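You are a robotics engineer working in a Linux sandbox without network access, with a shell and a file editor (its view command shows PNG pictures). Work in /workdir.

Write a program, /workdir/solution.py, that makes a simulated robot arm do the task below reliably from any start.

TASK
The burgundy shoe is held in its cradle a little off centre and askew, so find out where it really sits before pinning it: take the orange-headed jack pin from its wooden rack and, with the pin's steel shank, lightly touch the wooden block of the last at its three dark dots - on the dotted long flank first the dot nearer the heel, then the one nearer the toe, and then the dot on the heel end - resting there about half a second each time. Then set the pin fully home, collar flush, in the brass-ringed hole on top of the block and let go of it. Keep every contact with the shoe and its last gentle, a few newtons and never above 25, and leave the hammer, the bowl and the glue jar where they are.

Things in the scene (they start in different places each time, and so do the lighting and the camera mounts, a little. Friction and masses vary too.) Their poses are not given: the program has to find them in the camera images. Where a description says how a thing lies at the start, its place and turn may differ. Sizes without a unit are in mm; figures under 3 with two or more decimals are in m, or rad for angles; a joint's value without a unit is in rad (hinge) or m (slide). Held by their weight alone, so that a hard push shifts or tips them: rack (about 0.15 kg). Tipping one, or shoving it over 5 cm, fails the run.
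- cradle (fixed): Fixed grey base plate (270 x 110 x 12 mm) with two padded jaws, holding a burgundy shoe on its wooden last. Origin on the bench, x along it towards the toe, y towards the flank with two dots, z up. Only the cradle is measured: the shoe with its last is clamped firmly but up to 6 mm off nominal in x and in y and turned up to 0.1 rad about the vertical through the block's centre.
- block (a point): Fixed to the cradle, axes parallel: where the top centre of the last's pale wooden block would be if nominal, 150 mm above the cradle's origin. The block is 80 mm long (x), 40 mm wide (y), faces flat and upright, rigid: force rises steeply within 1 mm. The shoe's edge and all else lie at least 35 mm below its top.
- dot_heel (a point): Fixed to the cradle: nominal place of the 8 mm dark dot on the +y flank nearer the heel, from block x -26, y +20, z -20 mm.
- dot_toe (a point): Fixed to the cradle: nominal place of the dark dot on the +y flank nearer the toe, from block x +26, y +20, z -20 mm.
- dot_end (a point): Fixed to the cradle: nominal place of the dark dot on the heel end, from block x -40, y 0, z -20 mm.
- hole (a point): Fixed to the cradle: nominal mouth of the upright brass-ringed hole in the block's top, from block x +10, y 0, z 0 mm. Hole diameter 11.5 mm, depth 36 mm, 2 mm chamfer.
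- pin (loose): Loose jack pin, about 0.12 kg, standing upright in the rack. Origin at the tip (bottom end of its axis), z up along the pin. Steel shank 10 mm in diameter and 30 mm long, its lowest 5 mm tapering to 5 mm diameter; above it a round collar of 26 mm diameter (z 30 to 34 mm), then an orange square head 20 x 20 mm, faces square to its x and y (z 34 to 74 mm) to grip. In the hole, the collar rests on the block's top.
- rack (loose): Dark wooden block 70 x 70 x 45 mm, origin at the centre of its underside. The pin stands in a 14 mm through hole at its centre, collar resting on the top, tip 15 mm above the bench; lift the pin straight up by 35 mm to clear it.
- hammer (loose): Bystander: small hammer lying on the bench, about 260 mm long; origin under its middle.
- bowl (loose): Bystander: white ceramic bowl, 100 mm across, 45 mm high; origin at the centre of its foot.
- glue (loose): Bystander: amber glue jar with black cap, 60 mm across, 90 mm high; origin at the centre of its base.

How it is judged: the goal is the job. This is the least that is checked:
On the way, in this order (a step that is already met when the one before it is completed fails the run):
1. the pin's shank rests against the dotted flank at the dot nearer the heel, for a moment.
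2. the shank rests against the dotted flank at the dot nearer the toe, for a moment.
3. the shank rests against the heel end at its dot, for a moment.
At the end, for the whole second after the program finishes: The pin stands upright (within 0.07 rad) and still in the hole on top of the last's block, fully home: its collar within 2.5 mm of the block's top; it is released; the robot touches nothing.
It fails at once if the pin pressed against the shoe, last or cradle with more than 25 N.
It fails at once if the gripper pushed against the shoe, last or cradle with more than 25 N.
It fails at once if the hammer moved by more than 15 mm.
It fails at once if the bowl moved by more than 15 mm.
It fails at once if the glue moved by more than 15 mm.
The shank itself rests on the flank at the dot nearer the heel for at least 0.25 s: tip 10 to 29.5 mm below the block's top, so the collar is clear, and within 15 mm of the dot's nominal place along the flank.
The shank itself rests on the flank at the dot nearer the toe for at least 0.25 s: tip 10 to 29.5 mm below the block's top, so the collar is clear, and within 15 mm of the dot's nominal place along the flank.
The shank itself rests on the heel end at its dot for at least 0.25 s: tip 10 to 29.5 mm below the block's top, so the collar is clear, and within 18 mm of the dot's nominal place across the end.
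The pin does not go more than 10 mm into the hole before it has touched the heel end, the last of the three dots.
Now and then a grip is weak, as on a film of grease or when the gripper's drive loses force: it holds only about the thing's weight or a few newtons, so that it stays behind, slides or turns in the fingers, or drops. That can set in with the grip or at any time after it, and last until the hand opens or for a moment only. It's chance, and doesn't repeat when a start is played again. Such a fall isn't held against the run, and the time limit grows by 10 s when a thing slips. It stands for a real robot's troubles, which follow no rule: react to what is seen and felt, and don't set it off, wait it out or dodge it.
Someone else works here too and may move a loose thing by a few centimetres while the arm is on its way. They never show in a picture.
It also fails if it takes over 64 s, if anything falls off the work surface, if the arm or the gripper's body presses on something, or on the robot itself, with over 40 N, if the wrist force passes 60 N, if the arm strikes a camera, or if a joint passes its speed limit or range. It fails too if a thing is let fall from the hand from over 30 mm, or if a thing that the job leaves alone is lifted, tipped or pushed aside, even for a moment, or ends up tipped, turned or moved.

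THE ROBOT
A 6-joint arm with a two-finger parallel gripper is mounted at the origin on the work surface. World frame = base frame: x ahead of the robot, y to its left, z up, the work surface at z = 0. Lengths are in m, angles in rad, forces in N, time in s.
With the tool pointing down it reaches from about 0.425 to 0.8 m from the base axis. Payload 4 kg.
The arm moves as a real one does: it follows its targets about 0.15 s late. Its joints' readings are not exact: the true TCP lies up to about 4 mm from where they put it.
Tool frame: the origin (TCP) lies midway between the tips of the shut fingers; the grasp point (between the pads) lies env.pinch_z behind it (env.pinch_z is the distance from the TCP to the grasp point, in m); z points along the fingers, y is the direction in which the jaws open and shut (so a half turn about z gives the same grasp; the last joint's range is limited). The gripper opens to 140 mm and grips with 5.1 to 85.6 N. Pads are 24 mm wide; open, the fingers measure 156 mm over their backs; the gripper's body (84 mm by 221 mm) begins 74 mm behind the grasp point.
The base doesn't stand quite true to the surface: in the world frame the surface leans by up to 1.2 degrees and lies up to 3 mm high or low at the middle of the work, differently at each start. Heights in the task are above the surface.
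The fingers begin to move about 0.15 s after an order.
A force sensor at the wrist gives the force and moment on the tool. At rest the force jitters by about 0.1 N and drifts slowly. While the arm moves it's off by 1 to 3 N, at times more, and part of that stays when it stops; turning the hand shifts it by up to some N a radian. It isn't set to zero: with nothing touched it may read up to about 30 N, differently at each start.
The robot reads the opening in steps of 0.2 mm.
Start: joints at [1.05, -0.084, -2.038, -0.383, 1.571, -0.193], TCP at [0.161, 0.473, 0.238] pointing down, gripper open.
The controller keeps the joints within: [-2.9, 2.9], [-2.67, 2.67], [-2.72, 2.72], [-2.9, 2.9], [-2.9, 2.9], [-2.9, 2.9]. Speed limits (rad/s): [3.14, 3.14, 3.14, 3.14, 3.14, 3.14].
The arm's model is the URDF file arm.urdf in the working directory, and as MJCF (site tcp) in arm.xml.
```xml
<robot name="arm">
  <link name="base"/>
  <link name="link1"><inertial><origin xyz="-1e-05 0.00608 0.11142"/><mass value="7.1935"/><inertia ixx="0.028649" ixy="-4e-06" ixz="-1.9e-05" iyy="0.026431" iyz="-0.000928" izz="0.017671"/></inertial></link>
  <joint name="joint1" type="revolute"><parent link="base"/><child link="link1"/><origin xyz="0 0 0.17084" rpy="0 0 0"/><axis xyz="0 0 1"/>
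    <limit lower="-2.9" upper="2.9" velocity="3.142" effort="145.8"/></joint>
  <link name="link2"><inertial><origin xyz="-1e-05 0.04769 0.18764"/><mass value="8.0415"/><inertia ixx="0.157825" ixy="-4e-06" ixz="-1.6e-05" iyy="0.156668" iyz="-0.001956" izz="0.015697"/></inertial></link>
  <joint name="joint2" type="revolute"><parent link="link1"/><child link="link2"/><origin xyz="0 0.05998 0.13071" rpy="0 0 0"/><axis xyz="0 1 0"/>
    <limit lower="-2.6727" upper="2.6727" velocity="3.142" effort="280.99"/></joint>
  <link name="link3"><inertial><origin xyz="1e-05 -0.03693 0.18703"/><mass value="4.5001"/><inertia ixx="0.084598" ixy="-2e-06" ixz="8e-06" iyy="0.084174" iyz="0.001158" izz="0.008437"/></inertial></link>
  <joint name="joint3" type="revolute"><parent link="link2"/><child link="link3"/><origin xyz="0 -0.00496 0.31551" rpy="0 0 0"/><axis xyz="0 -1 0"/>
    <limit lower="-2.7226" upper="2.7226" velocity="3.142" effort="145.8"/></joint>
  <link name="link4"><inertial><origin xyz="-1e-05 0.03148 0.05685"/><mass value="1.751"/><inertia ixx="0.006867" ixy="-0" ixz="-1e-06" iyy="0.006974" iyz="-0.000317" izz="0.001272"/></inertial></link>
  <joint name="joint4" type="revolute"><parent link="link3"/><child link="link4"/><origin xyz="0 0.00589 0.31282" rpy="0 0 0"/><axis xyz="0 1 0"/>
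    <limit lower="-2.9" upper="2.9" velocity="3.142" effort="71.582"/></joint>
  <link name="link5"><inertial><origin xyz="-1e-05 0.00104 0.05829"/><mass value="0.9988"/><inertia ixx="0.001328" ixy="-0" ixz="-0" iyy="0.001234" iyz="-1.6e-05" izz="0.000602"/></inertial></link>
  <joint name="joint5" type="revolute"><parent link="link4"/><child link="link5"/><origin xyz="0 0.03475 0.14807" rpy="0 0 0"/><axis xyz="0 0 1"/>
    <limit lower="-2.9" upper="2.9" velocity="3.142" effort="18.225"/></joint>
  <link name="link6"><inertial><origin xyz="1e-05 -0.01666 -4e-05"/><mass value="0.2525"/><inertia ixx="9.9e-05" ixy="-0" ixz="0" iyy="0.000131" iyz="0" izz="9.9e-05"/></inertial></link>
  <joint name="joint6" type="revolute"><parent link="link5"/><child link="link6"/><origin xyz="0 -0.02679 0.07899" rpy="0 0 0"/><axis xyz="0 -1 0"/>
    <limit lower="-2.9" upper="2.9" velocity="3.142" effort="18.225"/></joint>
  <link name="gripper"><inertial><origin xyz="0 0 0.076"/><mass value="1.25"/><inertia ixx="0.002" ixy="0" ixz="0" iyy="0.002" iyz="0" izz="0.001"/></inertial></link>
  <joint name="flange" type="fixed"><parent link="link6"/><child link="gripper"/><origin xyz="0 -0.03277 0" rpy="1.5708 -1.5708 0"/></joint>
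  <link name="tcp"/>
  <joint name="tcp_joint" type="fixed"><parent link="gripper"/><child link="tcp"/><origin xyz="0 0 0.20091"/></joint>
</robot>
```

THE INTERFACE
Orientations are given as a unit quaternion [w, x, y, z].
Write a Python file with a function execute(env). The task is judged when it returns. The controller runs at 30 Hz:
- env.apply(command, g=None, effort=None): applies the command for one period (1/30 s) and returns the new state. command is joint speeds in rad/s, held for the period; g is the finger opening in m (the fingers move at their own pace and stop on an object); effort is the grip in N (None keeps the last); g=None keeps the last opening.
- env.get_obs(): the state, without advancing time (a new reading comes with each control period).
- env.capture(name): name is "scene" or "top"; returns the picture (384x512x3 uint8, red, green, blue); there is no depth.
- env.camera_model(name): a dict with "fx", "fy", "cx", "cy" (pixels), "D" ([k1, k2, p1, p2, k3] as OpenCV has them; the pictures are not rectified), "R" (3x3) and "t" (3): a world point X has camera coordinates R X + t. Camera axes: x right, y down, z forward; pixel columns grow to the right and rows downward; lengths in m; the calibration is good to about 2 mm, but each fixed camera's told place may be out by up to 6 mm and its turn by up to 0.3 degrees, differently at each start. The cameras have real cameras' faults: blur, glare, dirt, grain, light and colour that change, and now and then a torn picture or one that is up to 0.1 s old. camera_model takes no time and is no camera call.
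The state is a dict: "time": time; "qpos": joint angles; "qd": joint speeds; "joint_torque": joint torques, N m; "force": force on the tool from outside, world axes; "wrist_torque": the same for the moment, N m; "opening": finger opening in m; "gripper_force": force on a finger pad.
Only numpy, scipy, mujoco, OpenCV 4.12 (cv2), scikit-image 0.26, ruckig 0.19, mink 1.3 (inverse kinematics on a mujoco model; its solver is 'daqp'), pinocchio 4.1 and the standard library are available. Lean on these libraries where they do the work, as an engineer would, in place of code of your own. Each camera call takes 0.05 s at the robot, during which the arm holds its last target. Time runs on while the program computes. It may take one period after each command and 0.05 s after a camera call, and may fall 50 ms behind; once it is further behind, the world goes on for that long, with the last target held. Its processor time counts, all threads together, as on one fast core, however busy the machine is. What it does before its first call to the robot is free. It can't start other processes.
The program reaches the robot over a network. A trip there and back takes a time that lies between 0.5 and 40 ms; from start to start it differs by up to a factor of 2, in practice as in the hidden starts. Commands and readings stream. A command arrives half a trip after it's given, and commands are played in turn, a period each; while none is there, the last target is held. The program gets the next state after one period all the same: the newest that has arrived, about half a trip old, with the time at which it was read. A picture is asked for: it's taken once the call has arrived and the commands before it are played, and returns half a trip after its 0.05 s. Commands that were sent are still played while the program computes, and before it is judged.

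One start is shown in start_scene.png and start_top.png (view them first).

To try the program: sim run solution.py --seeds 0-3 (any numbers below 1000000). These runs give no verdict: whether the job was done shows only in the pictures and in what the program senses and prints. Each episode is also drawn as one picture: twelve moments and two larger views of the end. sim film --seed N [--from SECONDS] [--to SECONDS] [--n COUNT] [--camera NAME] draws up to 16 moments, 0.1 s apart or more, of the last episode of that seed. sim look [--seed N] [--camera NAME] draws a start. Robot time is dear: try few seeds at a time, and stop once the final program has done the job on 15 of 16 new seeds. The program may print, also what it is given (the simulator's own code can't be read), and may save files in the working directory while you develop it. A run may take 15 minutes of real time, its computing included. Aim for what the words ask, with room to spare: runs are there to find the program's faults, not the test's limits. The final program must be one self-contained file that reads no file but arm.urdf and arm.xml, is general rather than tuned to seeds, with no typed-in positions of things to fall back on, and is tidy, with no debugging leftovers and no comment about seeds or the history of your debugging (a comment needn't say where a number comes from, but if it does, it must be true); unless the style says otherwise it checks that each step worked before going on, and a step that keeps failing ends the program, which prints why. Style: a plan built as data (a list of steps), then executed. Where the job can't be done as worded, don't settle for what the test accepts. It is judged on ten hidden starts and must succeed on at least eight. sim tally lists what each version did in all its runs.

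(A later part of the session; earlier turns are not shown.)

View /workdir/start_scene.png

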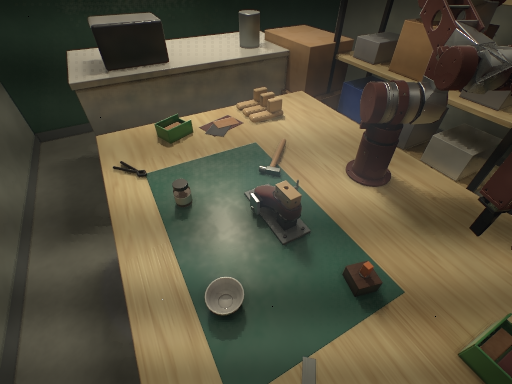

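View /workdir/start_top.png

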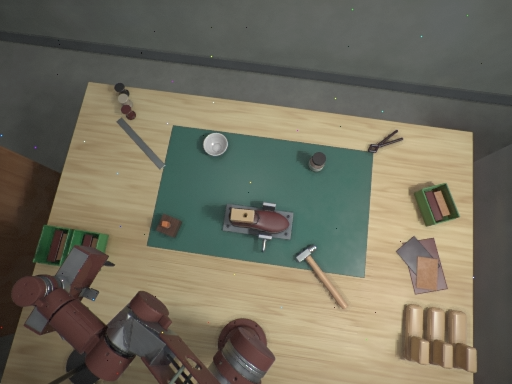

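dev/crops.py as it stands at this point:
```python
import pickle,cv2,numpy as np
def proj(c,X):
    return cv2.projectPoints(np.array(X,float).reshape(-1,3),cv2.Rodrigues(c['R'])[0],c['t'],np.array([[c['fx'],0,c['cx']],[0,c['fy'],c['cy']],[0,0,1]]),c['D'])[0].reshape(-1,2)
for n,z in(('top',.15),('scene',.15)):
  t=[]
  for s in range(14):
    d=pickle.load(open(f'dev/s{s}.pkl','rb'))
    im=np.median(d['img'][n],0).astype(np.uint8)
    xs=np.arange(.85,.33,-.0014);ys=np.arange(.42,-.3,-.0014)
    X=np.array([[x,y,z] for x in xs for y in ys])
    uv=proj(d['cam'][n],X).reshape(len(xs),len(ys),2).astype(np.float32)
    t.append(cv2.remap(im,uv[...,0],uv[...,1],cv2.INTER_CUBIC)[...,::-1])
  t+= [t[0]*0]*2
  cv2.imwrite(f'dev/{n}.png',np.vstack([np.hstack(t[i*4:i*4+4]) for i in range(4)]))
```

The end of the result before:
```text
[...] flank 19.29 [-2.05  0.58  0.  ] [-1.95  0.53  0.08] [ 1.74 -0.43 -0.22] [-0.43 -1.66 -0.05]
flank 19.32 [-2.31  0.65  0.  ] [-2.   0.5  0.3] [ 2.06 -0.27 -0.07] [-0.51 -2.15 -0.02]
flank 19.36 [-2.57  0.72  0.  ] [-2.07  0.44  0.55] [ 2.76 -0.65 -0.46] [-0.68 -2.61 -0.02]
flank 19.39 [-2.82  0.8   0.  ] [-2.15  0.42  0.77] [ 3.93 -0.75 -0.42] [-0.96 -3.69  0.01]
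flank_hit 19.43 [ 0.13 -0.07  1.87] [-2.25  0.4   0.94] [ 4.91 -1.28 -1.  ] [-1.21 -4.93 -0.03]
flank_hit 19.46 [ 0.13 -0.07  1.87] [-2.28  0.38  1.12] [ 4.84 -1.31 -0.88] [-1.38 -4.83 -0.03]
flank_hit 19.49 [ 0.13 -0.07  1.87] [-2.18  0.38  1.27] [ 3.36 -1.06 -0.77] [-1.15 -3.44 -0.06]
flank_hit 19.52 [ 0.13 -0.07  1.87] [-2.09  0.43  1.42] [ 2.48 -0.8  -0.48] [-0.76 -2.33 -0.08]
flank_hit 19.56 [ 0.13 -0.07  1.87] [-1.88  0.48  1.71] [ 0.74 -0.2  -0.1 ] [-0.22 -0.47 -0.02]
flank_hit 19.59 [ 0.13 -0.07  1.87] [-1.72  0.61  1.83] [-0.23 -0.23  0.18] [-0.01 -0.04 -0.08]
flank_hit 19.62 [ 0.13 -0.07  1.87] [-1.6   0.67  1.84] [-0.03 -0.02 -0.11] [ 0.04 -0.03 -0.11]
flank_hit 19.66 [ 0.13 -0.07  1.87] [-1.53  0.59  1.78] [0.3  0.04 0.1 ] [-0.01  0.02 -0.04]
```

```bash
cd /workdir; cat > solution.py <<'E'
"""Take the jack pin from its rack, touch the last's three dots with it and set it in the hole.

The cameras place the pin and the block to a few millimetres; the rest is felt. The hand keeps
one orientation from the grip to the release, so the places felt with the shank carry over to
the hole wherever the pin sits between the pads. The job is the list PLAN at the end of the file.
"""
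from collections import Counter, deque, namedtuple

import cv2
import mink
import mujoco
import numpy as np
from ruckig import InputParameter, Ruckig, Trajectory
from scipy.spatial.transform import Rotation

DT = 1 / 30
X, Y, Z = np.eye(3)

# The things. Places on the block are given from the centre of its top.
BLOCK_HEIGHT = 0.150
DOT_HEEL = np.array([-0.026, 0.020, -0.020])
DOT_TOE = np.array([0.026, 0.020, -0.020])
DOT_END = np.array([-0.040, 0.0, -0.020])
HOLE = np.array([0.010, 0.0, 0.0])
BARE_TOP = np.array([-0.018, 0.0, 0.0])
SHANK_RADIUS, SHANK_LENGTH = 0.005, 0.030
HEAD_WIDTH = 0.020
RACK_HEIGHT = 0.045

# How they are handled.
OPEN = 0.060
GRIP_FORCE = 70.0
GRIP_HEIGHT = 0.045      # of the fingertips above the pin's tip
TOUCH_DEPTH = 0.023      # of the pin's tip below the block's top
TOUCH_FORCE = 3.0
TOUCH_TIME = 0.55
CREEP = 0.008            # speed at which a contact is sought
CLEARANCE = 0.035        # of the pin's tip over the block while it is carried
SENSOR_TO_TCP = 0.21
TRIES = 3


class Setback(Exception):
    """A step did not work."""


class Missed(Setback):
    """The hand holds nothing, so the pin has to be looked for."""


class Slipped(Setback):
    """The pin is in the hand, but its place there can no longer be trusted."""


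def rot_z(angle):
    c, s = np.cos(angle), np.sin(angle)
    return np.array([[c, -s, 0], [s, c, 0], [0, 0, 1.0]])


def nearest(angle, wanted, period):
    """The equivalent of angle, modulo period, that lies nearest to wanted."""
    return wanted + (angle - wanted + period / 2) % period - period / 2


def heading(v):
    return np.arctan2(v[1], v[0])


def circle(radius, n):
    a = np.arange(n) * 2 * np.pi / n
    return radius * np.stack([np.cos(a), np.sin(a)], 1)


def blur(image, sigma):
    return cv2.GaussianBlur(image, (0, 0), sigma)


# ---------------------------------------------------------------- seeing: rough search

CELL = 0.003
GRID = np.stack(np.meshgrid(np.arange(0.15, 0.95, CELL), np.arange(-0.6, 0.6, CELL), indexing="ij"), -1)


class Camera:
    def __init__(self, env, name):
        self.env, self.name = env, name
        m = env.camera_model(name)
        self.R, self.t, self.D = (np.array(m[k]) for k in "RtD")
        self.focal, self.middle = np.array([m["fx"], m["fy"]]), np.array([m["cx"], m["cy"]])
        self.place = -self.R.T @ self.t
        self.image = None

    def shoot(self):
        """The median of three pictures has less grain and leaves out a torn one."""
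        self.image = np.median([self.env.capture(self.name) for _ in range(3)], 0).astype(np.float32)

    def project(self, points):
        p = points @ self.R.T + self.t
        x, y = p[..., 0] / p[..., 2], p[..., 1] / p[..., 2]
        k1, k2, p1, p2, k3 = self.D
        r = x * x + y * y
        s = 1 + r * (k1 + r * (k2 + r * k3))
        return self.middle + self.focal * np.stack([x * s + 2 * p1 * x * y + p2 * (r + 2 * x * x),
                                                    y * s + 2 * p2 * x * y + p1 * (r + 2 * y * y)], -1)

    def plan_view(self, height):
        """The red, green and blue of the picture, laid on GRID at this height."""
        uv = self.project(np.dstack([GRID, np.full(GRID.shape[:2], height)])).astype(np.float32)
        return cv2.split(cv2.remap(self.image, uv, None, cv2.INTER_LINEAR, borderMode=cv2.BORDER_REPLICATE))

    def parallax(self, point):
        """How far a point seems to move over the bench for each metre that it rises."""
        return (point - self.place)[:2] / (self.place[2] - point[2])


def sampled(view, offset):
    return np.roll(view, tuple(-np.round(offset / CELL).astype(int)), (0, 1))


def peak(score):
    i = np.unravel_index(score.argmax(), score.shape)
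    return GRID[i], score[i]


def spot_head(cameras, height, near=None, within=None):
    """The small orange spot that stands out most in all of these cameras, and by how many levels."""
    score = 1.0
    for camera in cameras:
        red, green, _ = camera.plan_view(height)
        orange = blur(red - green, 0.004 / CELL)
        ring = np.sort([sampled(orange, p) for p in circle(0.03, 12)], 0)
        score = score * cv2.dilate(np.maximum(orange - ring[-3], 0), np.ones((5, 5)))
    score = blur(score, 1.5) ** (1 / len(cameras))
    if near is not None:
        score *= np.linalg.norm(GRID - near[:2], axis=-1) < within
    return peak(score)


def spot_block(top, scene):
    """Place and turn (to half a turn) of the pale oblong that both cameras see at the block's height."""
    def paleness(camera):
        red, green, blue = camera.plan_view(BLOCK_HEIGHT)
        return blur((np.minimum(red, green) + red + green) / 2 - blue, 1)

    above, aslant = paleness(top), cv2.dilate(paleness(scene), np.ones((5, 5)))
    inside = np.array([(x, y) for x in (-0.028, -0.008, 0.028) for y in (-0.01, 0.01)])
    outside = np.array([(-0.055, 0), (0.055, 0)] + [(x, y) for x in (-0.02, 0.02) for y in (-0.036, 0.036)])
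    found = []
    for yaw in np.arange(18) * np.pi / 18:
        turn = rot_z(yaw)[:2, :2].T
        contrast = (np.min([sampled(above, p) for p in inside @ turn], 0)
                    - np.max([sampled(above, p) for p in outside @ turn], 0))
        xy, score = peak(np.maximum(contrast, 0) * np.min([sampled(aslant, p) for p in inside @ turn], 0))
        found.append((score, *xy, yaw))
    return np.array(max(found)[1:])


# ---------------------------------------------------------------- seeing: fitting models

Face = namedtuple("Face", "corners normal shade")


def oblong(length, width):
    return np.array([[-1, -1], [1, -1], [1, 1], [-1, 1]]) * [length / 2, width / 2]


def prism(outline, bottom, top, top_shade, side_shades):
    low, high = (np.c_[outline, np.full(len(outline), z)] for z in (bottom, top))
    sides = [Face(np.array([low[i - 1], low[i], high[i], high[i - 1]]), np.cross(low[i] - low[i - 1], Z),
                  side_shades[i % len(side_shades)]) for i in range(len(outline))]
    return sides + [Face(high, Z, top_shade)]


def disc(centre, u, v, radius, shade):
    return Face(centre + circle(radius, 10) @ np.array([u, v]), np.cross(u, v), shade)


# Faces are drawn in the order given. Those with the same shade get the same colour.
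COLLAR = prism(circle(0.013, 10), SHANK_LENGTH, 0.034, 1, [1])
HEAD = prism(oblong(HEAD_WIDTH, HEAD_WIDTH), 0.034, 0.074, 2, [3, 4, 5, 6])
RACK = prism(oblong(0.07, 0.07), 0, RACK_HEIGHT, 7, [8, 9, 10, 11]) + [disc(RACK_HEIGHT * Z, X, Y, 0.007, 12)]
BLOCK = prism(oblong(0.08, 0.04), -0.035, 0, 1, [2, 3, 4, 5]) + [
    disc(HOLE, X, Y, 0.009, 6), disc(HOLE, X, Y, 0.006, 7),
    disc(DOT_HEEL, Z, X, 0.004, 8), disc(DOT_TOE, Z, X, 0.004, 8), disc(DOT_END, Z, Y, 0.004, 8)]


def block_model(x, y, yaw):
    return [(BLOCK, rot_z(yaw), np.array([x, y, BLOCK_HEIGHT]))]


def rack_model(x, y, yaw):
    return [(RACK, rot_z(yaw), np.array([x, y, 0]))]


def racked_pin_model(x, y, rack_yaw, yaw):
    return rack_model(x, y, rack_yaw) + [(COLLAR + HEAD, rot_z(yaw), np.array([x, y, RACK_HEIGHT - SHANK_LENGTH]))]


class Patch:
    """The piece of a picture around a model, and how well the model drawn there matches it."""
    FINE = 6
    COLOURS = np.array([[0.2, 0.2, 0.2], [0.7, -0.7, 0], [0.35, 0.35, -0.7]], np.float32)  # shadows count little

    def __init__(self, camera, parts):
        self.camera = camera
        uv = camera.project(np.vstack([f.corners @ R.T + p for faces, R, p in parts for f in faces]))
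        self.corner = np.maximum(uv.min(0).astype(int) - 5, 0)
        right, bottom = uv.max(0).astype(int) + 7
        image = camera.image[self.corner[1]:bottom, self.corner[0]:right] @ self.COLOURS.T
        if min(image.shape[:2]) < 8:
            raise Setback("a thing lies at the edge of the picture")
        h, w = self.size = image.shape[:2]
        self.shades = 1 + max(f.shade for faces, _, _ in parts for f in faces)
        self.bins = self.shades * (np.arange(h * self.FINE)[:, None] // self.FINE * w
                                   + np.arange(w * self.FINE) // self.FINE)
        free = (self.draw(parts)[..., 0] > 0.97).astype(np.float32)
        weighted = np.dstack([image * free[..., None], free])
        spread = blur(weighted, 1.5) + 1e-4 * blur(weighted, 6)
        self.used = cv2.dilate(1 - free, np.ones((3, 3))) > 0
        self.ground = (spread[..., :3] / (spread[..., 3:] + 1e-12))[self.used]
        self.pixels = image[self.used]

    def draw(self, parts):
        """The share of each shade in each pixel. Shade 0 is the ground."""
        h, w = self.size
        shade = np.zeros((h * self.FINE, w * self.FINE), np.uint8)
        for faces, R, p in parts:
            eye = (self.camera.place - p) @ R
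            seen = [f for f in faces if (eye - f.corners[0]) @ f.normal > 0]
            uv = self.camera.project(np.vstack([f.corners for f in seen]) @ R.T + p)
            uv = np.round(((uv - self.corner + 0.5) * self.FINE - 0.5) * 16).astype(np.int32)
            for face, corners in zip(seen, np.split(uv, np.cumsum([len(f.corners) for f in seen]))):
                cv2.fillConvexPoly(shade, corners, face.shade, shift=4)
        count = np.bincount((self.bins + shade).ravel(), minlength=h * w * self.shades)
        return blur((count / self.FINE ** 2).astype(np.float32).reshape(h, w, -1), 0.55)

    def misfit(self, parts):
        """What is left of the picture when each shade is given the colour that suits it best."""
        share = self.draw(parts)[self.used].astype(float)
        A, b = share[:, 1:], self.pixels - share[:, :1] * self.ground
        colours = np.linalg.solve(A.T @ A + 0.05 * np.eye(A.shape[1]), A.T @ b + 0.05 * b.sum(0) / A.sum())
        return (b - A @ colours).ravel()

    def unexplained(self, parts):
        """The misfit as a share of what there would be with nothing but ground."""
        return np.linalg.norm(self.misfit(parts)) / np.linalg.norm(self.pixels - self.ground)


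Fit = namedtuple("Fit", "pose unexplained")


def fit(camera, model, starts):
    """Fit a model's pose (x, y, angles) to a picture by robust Gauss-Newton from each start; keep the best."""
    fits = []
    for start in starts:
        pose = np.array(start, float)
        scale = np.array([0.001, 0.001, 0.04, 0.1])[:len(pose)]
        for _ in range(4):
            patch = Patch(camera, model(*pose))
            for _ in range(2):
                r = patch.misfit(model(*pose))
                J = np.stack([patch.misfit(model(*pose + d)) - patch.misfit(model(*pose - d))
                              for d in np.diag(scale)], 1) / 2
                weight = (1 + (r / (3 * np.median(abs(r)) + 1)) ** 2) ** -0.25
                step = np.linalg.lstsq(J * weight[:, None], -r * weight, rcond=None)[0]
                pose += np.clip(1.3 * step, -4, 4) * scale
            if abs(step).max() < 0.1:
                break
        fits.append(Fit(pose, Patch(camera, model(*pose)).unexplained(model(*pose))))
    return min(fits, key=lambda f: f.unexplained)


def triangulate(cameras, sightings, heights):
    """The likeliest places of things, from where each camera sees them at their nominal heights.

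    Unknown besides the places are the height and lean of the bench and an error for each camera.
    """
    n = len(heights)
    middle = np.mean(sightings, (0, 1))
    bench = np.array([[1, *(np.mean(seen, 0) - middle)] for seen in sightings])
    spread = [0.002, 0.01, 0.01] + [0.0035] * 2 * len(cameras)
    A, b = [np.c_[np.zeros((len(spread), 2 * n)), np.diag(1 / np.array(spread))]], [np.zeros(len(spread))]
    for i, seen in enumerate(sightings):
        for j, (camera, xy) in enumerate(zip(cameras, seen)):
            A.append(np.c_[np.eye(2, 2 * n, 2 * i), np.outer(camera.parallax(np.r_[xy, heights[i]]), bench[i]),
                           np.eye(2, 2 * len(cameras), 2 * j)] / 0.0012)
            b.append(xy / 0.0012)
    x = np.linalg.lstsq(np.vstack(A), np.concatenate(b), rcond=None)[0]
    return np.c_[x[:2 * n].reshape(n, 2), heights + bench @ x[2 * n:2 * n + 3]]


# ---------------------------------------------------------------- moving and feeling

class Arm:
    """Moves the TCP's target (goal, turn) and keeps the latest readings (at, force, ...)."""

    def __init__(self, env):
        self.env = env
        model = mujoco.MjModel.from_xml_path("arm.xml")
        self.commanded, self.measured = mink.Configuration(model), mink.Configuration(model)
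        self.task = mink.FrameTask("tcp", "site", position_cost=1.0, orientation_cost=0.3)
        self.holding = False
        self.wrenches = deque(maxlen=6)
        self.zero = np.zeros(6)
        self.read(env.get_obs())
        self.align()

    def read(self, state):
        self.state = state
        self.measured.update(state["qpos"])
        self.pose = self.measured.get_transform_frame_to_world("tcp", "site")
        self.at = self.pose.translation().copy()
        self.wrenches.append(np.r_[state["force"], state["wrist_torque"]])

    def align(self):
        """At rest and touching nothing, take the measured pose to be the commanded one."""
        self.commanded.update(self.state["qpos"])
        self.goal, self.turn = self.at.copy(), self.pose.rotation().as_matrix()

    def tare(self):
        self.zero = np.mean(self.wrenches, 0)

    @property
    def force(self):
        return (self.wrenches[-1] - self.zero)[:3]

    @property
    def side_force(self):
        """The level force on the tip of a downward hand, from the moment, which is far less noisy."""
        return np.cross(Z, (self.wrenches[-1] - self.zero)[3:]) / (SENSOR_TO_TCP + 0.035)

    def tick(self, velocity=0.0, opening=None, effort=None):
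        self.goal = self.goal + velocity * DT
        self.task.set_target(mink.SE3.from_rotation_and_translation(mink.SO3.from_matrix(self.turn), self.goal))
        before = self.commanded.q
        for _ in range(2):
            self.commanded.integrate_inplace(mink.solve_ik(self.commanded, [self.task], 1.0, "daqp", 1e-6), 1.0)
        speeds = (self.commanded.q - before) / DT
        speeds /= max(1.0, abs(speeds).max() / 2.5)
        self.commanded.update(before + speeds * DT)
        self.read(self.env.apply(speeds, opening, effort))
        if self.holding and self.state["opening"] < 0.6 * HEAD_WIDTH:
            self.holding = False
            raise Missed("the pin has left the fingers")

    def wait(self, seconds, opening=None, effort=None):
        for _ in range(round(seconds / DT)):
            self.tick(opening=opening, effort=effort)

    def move(self, goal, turn=None, speed=0.45, limit=None):
        """Go in a straight line. Stop and return False if the force changes by more than limit."""
        start, first = self.goal, self.turn
        twist = Rotation.from_matrix((first if turn is None else turn) @ first.T).as_rotvec()
        length = max(np.linalg.norm(goal - start), 0.25 * np.linalg.norm(twist), 1e-6)
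        wanted, profile = InputParameter(1), Trajectory(1)
        wanted.target_position, wanted.max_velocity = [length], [speed]
        wanted.max_acceleration, wanted.max_jerk = [1.2], [10.0]
        Ruckig(1).calculate(wanted, profile)
        for t in np.arange(DT, profile.duration + DT, DT):
            share = profile.at_time(min(t, profile.duration))[0][0] / length
            self.goal = start + share * (goal - start)
            self.turn = Rotation.from_rotvec(share * twist).as_matrix() @ first
            self.tick()
            if limit and np.linalg.norm(self.force) > limit:
                self.goal = self.at.copy()
                return False
        return True

    def lower(self, floor, speed, limit=2.5, give=0.0):
        """Go down until something bears limit newtons (return the height) or to floor (return None).

        With give, in m/s for each newton, the hand also yields to sideways forces.
        """
        while self.goal[2] > floor:
            side = self.side_force
            side *= max(0.0, 1 - 0.3 / (np.linalg.norm(side) + 1e-9))
            ease = np.clip(1.2 - np.linalg.norm(side) / 4, 0.1, 1) if give else 1
            self.tick(give * side - ease * speed * Z)
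            if self.force[2] > limit:
                self.goal[2] = self.at[2]
                return self.at[2]
        return None

    def let_go(self):
        self.holding = False
        self.wait(0.5, OPEN)
        if self.state["opening"] < 1.5 * HEAD_WIDTH:
            raise Setback("the fingers do not open")


def pointing_down(yaw):
    return rot_z(yaw) @ np.diag([1.0, -1, -1])


# ---------------------------------------------------------------- the steps

class Job:
    """The arm, the cameras and what has been found out so far."""

    def __init__(self, env):
        self.arm = Arm(env)
        self.cameras = self.top, self.scene = Camera(env, "top"), Camera(env, "scene")
        self.home = self.arm.goal.copy(), self.arm.turn
        self.block = self.block_turn = None     # the centre of the block's top, and its axes
        self.rack = None                        # the mouth of the rack's hole
        self.rack_seen = None                   # the pose of racked_pin_model in the scene camera
        self.tip = None                         # from the TCP to the tip of the held pin
        self.top_height = None                  # of the block's top, as felt
        self.touches = []                       # where the tip was at each dot

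    def over_block(self, offset):
        """The TCP's place when the pin's tip is at this offset from the centre of the block's top."""
        return np.r_[self.block[:2], self.top_height] + self.block_turn @ offset - self.tip

    def rack_moved(self, seen):
        self.rack[:2] += seen[:2] - self.rack_seen[:2]
        self.rack_seen[:len(seen)] = seen


def fit_racked_pin(camera, xy):
    return fit(camera, racked_pin_model, [[*xy, yaw, yaw] for yaw in (-0.4, 0.4)])


def survey(job):
    for camera in job.cameras:
        camera.shoot()
    rough = spot_block(job.top, job.scene)
    above = fit(job.top, block_model, [rough, rough - [0, 0, np.pi]])
    aslant = fit(job.scene, block_model, [above.pose + [*d, 0] for d in circle(0.006, 3)])
    head, _ = spot_head(job.cameras, 0.078)
    pins = [fit_racked_pin(camera, head) for camera in job.cameras]
    print("DEV", above, aslant, pins, _)
    for name, (one, other) in (("block", (above, aslant)), ("pin in its rack", pins)):
        if max(one.unexplained, other.unexplained) > 0.7 or np.linalg.norm((one.pose - other.pose)[:2]) > 0.025:
            raise Setback(f"the cameras do not agree on the {name}")
    job.block, job.rack = triangulate(job.cameras, [[above.pose[:2], aslant.pose[:2]], [p.pose[:2] for p in pins]],
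                                      np.array([BLOCK_HEIGHT, RACK_HEIGHT]))
    job.block_turn = rot_z(above.pose[2] + np.clip(aslant.pose[2] - above.pose[2], -0.04, 0.04) / 2)
    job.rack_seen = pins[1].pose


def grip_turn(job):
    """Square to the pin's head, with the gap between the fingers towards the scene camera."""
    yaw = nearest(job.rack_seen[3], heading(job.scene.place - job.rack), np.pi / 2)
    return pointing_down(nearest(yaw, heading(job.home[1][:, 0]), np.pi))


def hover_over_pin(job):
    """Stop over the pin and look again, for it may have been moved meanwhile."""
    arm = job.arm
    arm.tick(opening=OPEN, effort=GRIP_FORCE)
    for _ in range(TRIES):
        arm.move(job.rack + 0.085 * Z, grip_turn(job))
        arm.wait(0.15)
        job.scene.shoot()
        seen = fit(job.scene, racked_pin_model, [job.rack_seen])
        head, contrast = spot_head([job.scene], 0.078, job.rack_seen, 0.09)
        if np.linalg.norm(head - seen.pose[:2]) > 0.01 or seen.unexplained > 0.5:
            seen = min(seen, fit_racked_pin(job.scene, head), key=lambda f: f.unexplained)
        print("DEV", seen, head, contrast)
        if seen.unexplained > 0.7 or contrast < 10:
            raise Missed("the pin is not to be seen under the hand")
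        moved = np.linalg.norm((seen.pose - job.rack_seen)[:2])
        job.rack_moved(seen.pose)
        if moved < 0.008:
            arm.tick()
            arm.align()
            return
    raise Missed("the pin does not stay put")


def grip_pin(job):
    """Close slowly, and centre the hand when a finger meets the head, so as not to drag the rack."""
    arm = job.arm
    tip = job.rack - SHANK_LENGTH * Z
    arm.move(np.r_[tip[:2], arm.goal[2] - 0.015], grip_turn(job))
    arm.tare()
    if not arm.move(tip + GRIP_HEIGHT * Z, speed=0.07, limit=6):
        raise Missed("the fingers met something on their way down")
    opening = 0.042
    arm.wait(0.45, opening, effort=10)
    arm.tare()
    while opening > 0.6 * HEAD_WIDTH and arm.state["gripper_force"] < 0.05:
        opening -= 0.018 * DT
        arm.tick(opening=opening)
    gap = arm.state["opening"] - HEAD_WIDTH
    jaws, push = arm.turn[:, 1], 0.0
    if gap > 0.002:
        for _ in range(4):
            push += arm.side_force @ jaws
            arm.tick(opening=HEAD_WIDTH + gap)
        arm.move(arm.goal + np.sign(push) * jaws * (gap / 2 - 0.0005))
    print("DEV gap", gap, push)
    arm.wait(0.5, 0.0, effort=10)
    arm.wait(0.2, effort=GRIP_FORCE)
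    if abs(arm.state["opening"] - HEAD_WIDTH) > 0.003:
        raise Missed(f"the fingers stopped {1000 * arm.state['opening']:.0f} mm apart")
    arm.holding = True
    job.tip = tip - arm.at


def check_grip(arm):
    if arm.state["gripper_force"] < GRIP_FORCE / 2 or abs(arm.state["opening"] - HEAD_WIDTH) > 0.003:
        raise Slipped("the grip is weak")


def carry_to_block(job):
    arm = job.arm
    job.top_height, job.touches = job.block[2], []
    over = job.over_block(BARE_TOP + CLEARANCE * Z)
    check_grip(arm)
    arm.move(arm.goal + 0.04 * Z, speed=0.1)
    arm.move(np.r_[arm.goal[:2], over[2]])
    check_grip(arm)
    arm.move(over)
    check_grip(arm)


def feel_top(job):
    """Touch the top with the tip, since the dots lie at a set depth below it."""
    arm = job.arm
    expected = job.over_block(BARE_TOP)[2]
    arm.wait(0.35)
    arm.tare()
    height = arm.lower(expected + 0.008, 0.025, limit=3) or arm.lower(expected - 0.012, CREEP, limit=2)
    print("DEV top", height and height - expected)
    if height is None or height - expected > 0.010:
        raise Slipped("the block's top is not where the tip should meet it")
    job.top_height = height + job.tip[2]
    arm.move(job.over_block(BARE_TOP + 0.008 * Z))
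    check_grip(arm)


def rest_against(arm, direction, reach):
    """Creep on until the shank meets a face, rest there lightly and return the TCP's place at first contact."""
    arm.wait(0.3)
    arm.tare()
    start, met = arm.at, None
    while (pressure := -arm.side_force @ direction) < 1.0:
        met = None if pressure < 0.3 else arm.at if met is None else met
        if met is not None and (arm.at - met) @ direction > 0.002:
            raise Slipped("the pin gives way in the fingers")
        if (arm.at - start) @ direction > reach:
            raise Slipped("the shank found no face")
        arm.tick(CREEP * direction)
    met = arm.at if met is None else met
    arm.goal -= 0.0004 * direction
    rested = 0.0
    for _ in range(round(3 * TOUCH_TIME / DT)):
        arm.tick(0.0007 * (TOUCH_FORCE - pressure) * direction)
        pressure = -arm.side_force @ direction
        rested = rested + DT if pressure > 1.0 else 0.0
        if (arm.at - met) @ direction > 0.0015:
            raise Slipped("the pin gives way in the fingers")
        if rested >= TOUCH_TIME:
            print("DEV give", (arm.at - met) @ direction, pressure)
            return met
    raise Slipped("the shank does not rest steadily")


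def touch_dot(job, dot, normal, gap, doubt, by_way_of=()):
    """Come to the dot from gap away. It should be met within doubt of where it is expected."""
    arm = job.arm
    outward = job.block_turn @ normal
    contact = job.over_block(np.r_[dot[:2], -TOUCH_DEPTH] + SHANK_RADIUS * normal)
    for offset in by_way_of:
        arm.move(job.over_block(np.array(offset)), speed=0.15)
    if not arm.move(contact + gap * outward, speed=0.04 if arm.goal[2] > contact[2] + 0.01 else 0.1, limit=5):
        raise Slipped("the pin met something on its way to the dot")
    met = rest_against(arm, -outward, gap + doubt + 0.002)
    arm.move(np.r_[(met + 0.005 * outward)[:2], contact[2]])
    check_grip(arm)
    surprise = (met - contact) @ outward
    print("DEV surprise", surprise)
    if abs(surprise) > doubt:
        raise Slipped(f"the face is {1000 * surprise:+.0f} mm from where it should be")
    job.block = job.block + surprise * outward
    job.touches.append(met + job.tip)


def felt_hole(job):
    """The hole's mouth, from the line through the two flank touches and the touch on the end."""
    heel, toe, end = job.touches
    turn = rot_z(heading(toe - heel))
    along, across = turn[:, 0], turn[:, 1]
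    print("DEV yaw", heading(along) - heading(job.block_turn[:, 0]))
    return ((end @ along + SHANK_RADIUS + HOLE[0] - DOT_END[0]) * along
            + (toe @ across - SHANK_RADIUS + HOLE[1] - DOT_TOE[1]) * across + job.top_height * Z)


def insert(arm, mouth, leeway):
    """Lower the shank into a hole until the collar is down, trying round about if the tip lands beside it.

    mouth is the TCP's place with the tip at the hole's mouth; its height is known to within leeway.
    """
    for offset in [np.zeros(2), *circle(0.006, 6)]:
        arm.move(np.r_[mouth[:2] + offset, arm.goal[2]], speed=0.15)
        arm.move(np.r_[mouth[:2] + offset, mouth[2] + leeway], speed=0.1)
        arm.wait(0.25)
        arm.tare()
        landed = arm.lower(mouth[2] - leeway - 0.003, 0.012, limit=3.5, give=0.002)
        if landed is None:
            break
        mouth, leeway = np.r_[mouth[:2], landed], 0.004
        arm.move(np.r_[arm.goal[:2], landed + leeway])
    else:
        raise Slipped("the tip does not find the hole")
    home = mouth[2] - SHANK_LENGTH
    height = (arm.lower(home + leeway, 0.025, limit=4, give=0.002)
              or arm.lower(home - leeway, CREEP, limit=3, give=0.002))
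    print("DEV insert", height and height - home, arm.at - mouth, arm.side_force)
    return height is None or height - home < leeway


def seat_pin(job):
    arm = job.arm
    mouth = felt_hole(job) - job.tip
    arm.move(np.r_[arm.goal[:2], mouth[2] + 0.008], speed=0.15)
    if not insert(arm, mouth, 0.004):
        raise Slipped("the pin stops short of home")


def release(job):
    job.arm.let_go()
    job.arm.move(job.arm.goal + 0.075 * Z)


def confirm_seated(job):
    job.arm.wait(0.2)
    job.scene.shoot()
    hole = job.block + job.block_turn @ HOLE
    head, contrast = spot_head([job.scene], hole[2] + 0.03, hole, 0.03)
    print("DEV", head - hole[:2], contrast)
    if contrast < 8 or np.linalg.norm(head - hole[:2]) > 0.02:
        raise Missed("the pin is not to be seen in the hole")


def return_to_rack(job):
    """Stand the pin in its rack again, so that it can be gripped afresh."""
    arm = job.arm
    mouth = job.rack - job.tip
    if np.linalg.norm((arm.goal - mouth)[:2]) > 0.02:
        height = job.block[2] + CLEARANCE - job.tip[2]
        arm.move(np.r_[arm.goal[:2], height], speed=0.2)
        arm.move(np.r_[mouth[:2], height])
    if arm.goal[2] > mouth[2] - 0.01:
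        insert(arm, mouth, 0.012)


def stand_back(job):
    arm = job.arm
    arm.let_go()
    arm.move(np.r_[arm.goal[:2], max(arm.goal[2], job.home[0][2])])
    arm.move(*job.home)
    arm.wait(0.2)


# ---------------------------------------------------------------- the plan

Step = namedtuple("Step", "name action arguments", defaults=[{}])

LOOK = [Step("find the pin and the block", survey)]
WORK = [
    Step("hover over the pin", hover_over_pin),
    Step("grip the pin", grip_pin),
    Step("carry the pin to the block", carry_to_block),
    Step("feel the block's top", feel_top),
    Step("touch the flank dot nearer the heel", touch_dot,
         dict(dot=DOT_HEEL, normal=Y, gap=0.012, doubt=0.010, by_way_of=[(-0.026, 0.037, 0.008)])),
    Step("touch the flank dot nearer the toe", touch_dot, dict(dot=DOT_TOE, normal=Y, gap=0.005, doubt=0.003)),
    Step("touch the dot on the heel end", touch_dot,
         dict(dot=DOT_END, normal=-X, gap=0.011, doubt=0.009, by_way_of=[(-0.056, 0.033, -TOUCH_DEPTH)])),
    Step("set the pin home", seat_pin),
    Step("let go", release),
    Step("see that the pin stands in the hole", confirm_seated),
]
PLAN = LOOK + WORK

# What takes the place of the remaining steps after a setback. Any other setback repeats its step.
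REMEDIES = {
    Missed: [Step("stand back", stand_back)] + PLAN,
    Slipped: [Step("put the pin back in the rack", return_to_rack), Step("let go", release)] + WORK,
}


def execute(env):
    cv2.setNumThreads(1)
    job = Job(env)
    steps, failures = deque(PLAN), Counter()
    while steps:
        step = steps.popleft()
        try:
            step.action(job, **step.arguments)
            print(f"{job.arm.state['time']:5.1f} s  done: {step.name}")
        except Setback as setback:
            print(f"{job.arm.state['time']:5.1f} s  could not {step.name}: {setback}")
            failures[step.name] += 1
            if failures[step.name] >= TRIES:
                print(f"Giving up: '{step.name}' failed {TRIES} times.")
                return
            steps = deque(REMEDIES.get(type(setback), [step, *steps]))
E
cat > dev/mk.py <<'E'
# builds dev/run.py: solution.py plus a recorder
import sys
s=open('/workdir/solution.py').read()
s+='''
_execute=execute
def execute(env):
    import pickle,sys
    log=[];pics=[];tag=['']
    class E:
        pinch_z=env.pinch_z
        def __getattr__(s,k): return getattr(env,k)
        def capture(s,n):
            im=env.capture(n); pics.append((len(log),n,im)); return im
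    read=Arm.read
    def rd(self,st):
        read(self,st)
        f=sys._getframe(); name=''
        while f:
            if f.f_code.co_name=='execute' and 'step' in f.f_locals: name=f.f_locals['step'].action.__name__
            f=f.f_back
        log.append(dict(st,tag=name,at=self.at,p=np.array(getattr(self,'goal',self.at)),holding=self.holding))
    Arm.read=rd
    cam={n:env.camera_model(n) for n in('top','scene')}
    key=int(abs(cam['top']['t'][1])*1e7); print('KEY',key)
    np.set_printoptions(precision=4,suppress=True,linewidth=250)
    try: _execute(E())
    finally: pickle.dump(dict(log=log,pics=pics,cam=cam),open(f'/workdir/dev/k{key}.pkl','wb'))
'''
if len(sys.argv)>1: s+=open(sys.argv[1]).read()
open('/workdir/dev/run.py','w').write(s)
E
cat > dev/go.sh <<'E'
cd /workdir; python dev/mk.py $2; sim run dev/run.py --seeds $1 > dev/out.txt 2>&1
python - <<'P'
import re,os
t=open('dev/out.txt').read()
for s,k in re.findall(r'seed (\d+):.*?KEY (\d+)',t,re.S):
    if os.path.exists(f'dev/k{k}.pkl'): os.rename(f'dev/k{k}.pkl',f'dev/r{s}.pkl')
P
cat dev/out.txt >> dev/all.txt; cat dev/out.txt
E
cat > dev/offline.py <<'E'
import sys,pickle,time,glob; sys.path.insert(0,'/workdir'); from solution import *
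np.set_printoptions(precision=4,suppress=True,linewidth=250)
class Env:
    def __init__(s,d): s.d=d; s.i=0
    def camera_model(s,n): return s.d['cam'][n]
    def capture(s,n): s.i+=1; return s.d['img'][n][s.i%3]
    def get_obs(s): return dict(qpos=np.array([1.05, -0.084, -2.038, -0.383, 1.571, -0.193]),force=np.zeros(3),wrist_torque=np.zeros(3))
if __name__=='__main__':
  for s in range(14):
    j=Job(Env(pickle.load(open(f'dev/s{s}.pkl','rb')))); t=time.process_time(); survey(j); print(s,j.block,j.rack,time.process_time()-t)
E
OMP_NUM_THREADS=1 python dev/offline.py | sed 's/np.float64//g;s/Fit(pose=array//g;s/unexplained=//g'
```

```text
DEV ([ 0.5158, -0.1583, -1.7993]), (0.12037418030001455)) ([ 0.5042, -0.1632, -1.7853]), (0.18405170740976443)) [([0.487 , 0.1764, 0.3089, 0.471 ]), (0.13318956255449807)), ([0.473 , 0.1691, 0.3239, 0.4353]), (0.19118951061002706))] 45.740196
0 [ 0.51   -0.1605  0.1504] [0.4805 0.1733 0.0479] 2.444761604
DEV ([ 0.4261,  0.0643, -1.2835]), (0.1550208061347908)) ([ 0.4344,  0.0597, -1.2755]), (0.2793935742075456)) [([0.3738, 0.3017, 0.2641, 0.2239]), (0.18075797445091402)), ([0.3803, 0.2939, 0.2698, 0.1985]), (0.2741631291070721))] 33.839813
1 [0.4298 0.0614 0.1486] [0.3771 0.2978 0.0453] 1.847416214
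DEV ([ 0.598 , -0.0203, -1.8505]), (0.1551734074882008)) ([ 0.5913, -0.0102, -1.844 ]), (0.14499290850309254)) [([0.527 , 0.2918, 0.0357, 0.0112]), (0.27164070415874203)), ([0.5176, 0.2933, 0.0679, 0.0089]), (0.1360335441977063))] 50.424515
2 [ 0.5945 -0.0169  0.1467] [0.5225 0.2927 0.0468] 0.592985947999999
DEV ([ 0.5144,  0.0352, -1.532 ]), (0.14459840478649197)) ([ 0.5164,  0.0432, -1.5456]), (0.15697351643534693)) [([ 0.4774,  0.3741, -0.0916,  0.0388]), (0.24594988718928398)), ([ 0.479 ,  0.3795, -0.1116,  0.1272]), (0.12998588674974157))] 48.35916
3 [0.5152 0.0385 0.1483] [0.4781 0.3768 0.0446] 0.7610734169999986
DEV ([ 0.6648, -0.0159, -1.7242]), (0.1447444877154416)) ([ 0.6672, -0.0168, -1.7139]), (0.16777154226789429)) [([0.5436, 0.2999, 0.3903, 0.7427]), (0.153123527983265)), ([0.543 , 0.3017, 0.408 , 0.717 ]), (0.1981342780138699))] 47.80873
4 [ 0.666  -0.016   0.1505] [0.5434 0.3008 0.0454] 0.4957582340000002
DEV ([ 0.537 ,  0.0801, -1.7147]), (0.1746530581248331)) ([ 0.5391,  0.0785, -1.6886]), (0.19966865970721845)) [([0.4143, 0.3044, 0.1505, 0.433 ]), (0.1626397245392893)), ([0.4115, 0.3008, 0.1615, 0.4128]), (0.1938028131251901))] 60.897545
5 [0.5379 0.0789 0.149 ] [0.4133 0.3026 0.0465] 0.5737838239999995
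DEV ([ 0.4832, -0.0835, -1.6024]), (0.15806383222427872)) ([ 0.486 , -0.0849, -1.591 ]), (0.1778135960358632)) [([ 0.4145,  0.2496, -0.4441, -0.2237]), (0.17523405186576263)), ([ 0.4173,  0.2497, -0.4552, -0.2659]), (0.22340978315748833))] 43.82526
6 [ 0.4847 -0.0839  0.1504] [0.4158 0.2496 0.0446] 0.4811761220000008
DEV ([ 0.4742, -0.1024, -1.8033]), (0.12329538079498703)) ([ 0.4723, -0.0977, -1.8146]), (0.16800875923902123)) [([ 0.4564,  0.1583, -0.1917, -0.2039]), (0.17484363194606597)), ([ 0.4522,  0.1599, -0.1911, -0.1616]), (0.11478363270817861))] 42.117775
7 [ 0.473  -0.1009  0.1487] [0.4544 0.1592 0.0457] 0.6701355739999997
DEV ([ 0.4377, -0.0674, -1.4335]), (0.13011771695265698)) ([ 0.4412, -0.0641, -1.454 ]), (0.2972772376348542)) [([ 0.3999,  0.1453, -0.2714, -0.0564]), (0.14625847638351944)), ([ 0.4031,  0.1481, -0.2782, -0.1617]), (0.2193492457731875))] 37.03322
8 [ 0.4392 -0.0662  0.1492] [0.4013 0.1465 0.0444] 0.5146895600000008
DEV ([ 0.5966, -0.0669, -1.358 ]), (0.14882183097002016)) ([ 0.5878, -0.0618, -1.3717]), (0.1768600816229633)) [([ 0.5634,  0.2281, -0.0041,  0.2401]), (0.1837756600031406)), ([ 0.5552,  0.2315, -0.01  ,  0.262 ]), (0.16421157035225684))] 39.361534
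9 [ 0.5922 -0.0645  0.1497] [0.5593 0.2298 0.0453] 0.5989931459999998
DEV ([ 0.5041,  0.0147, -1.703 ]), (0.16982590893824784)) ([ 0.5029,  0.0177, -1.705 ]), (0.15132390777434782)) [([0.4638, 0.3444, 0.3245, 0.5564]), (0.12644362546690016)), ([0.4608, 0.3464, 0.3254, 0.5259]), (0.15216917271484642))] 64.9084
10 [0.5034 0.0159 0.1492] [0.4624 0.3454 0.0455] 0.5448778860000001
DEV ([ 0.5864, -0.0713, -1.3409]), (0.13720780841540237)) ([ 0.5924, -0.0699, -1.338 ]), (0.13142710310951922)) [([ 0.5166,  0.2742, -0.469 , -0.2166]), (0.1450243663444273)), ([ 0.525 ,  0.2762, -0.4758, -0.267 ]), (0.29372557119368453))] 45.01309
11 [ 0.5894 -0.0707  0.1498] [0.5206 0.275  0.0434] 0.5487080400000011
DEV ([ 0.5302,  0.0957, -1.698 ]), (0.18513744445306385)) ([ 0.5309,  0.096 , -1.6981]), (0.25220794595860213)) [([ 0.473 ,  0.3525, -0.4923, -0.5211]), (0.1690640218962071)), ([ 0.4769,  0.3539, -0.5067, -0.6105]), (0.15807669198509927))] 58.033764
12 [0.5306 0.0961 0.1506] [0.4748 0.3532 0.0439] 0.5571195359999983
DEV ([ 0.5814,  0.0713, -1.667 ]), (0.17195064123157444)) ([ 0.5724,  0.069 , -1.6688]), (0.1752143257633797)) [([ 0.4383,  0.3421, -0.2105, -0.3269]), (0.3064000338642505)), ([ 0.4285,  0.3377, -0.2098, -0.0403]), (0.11726548191956097))] 42.08767
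13 [0.5769 0.0703 0.1503] [0.4338 0.3399 0.0466] 0.629271548000002
```

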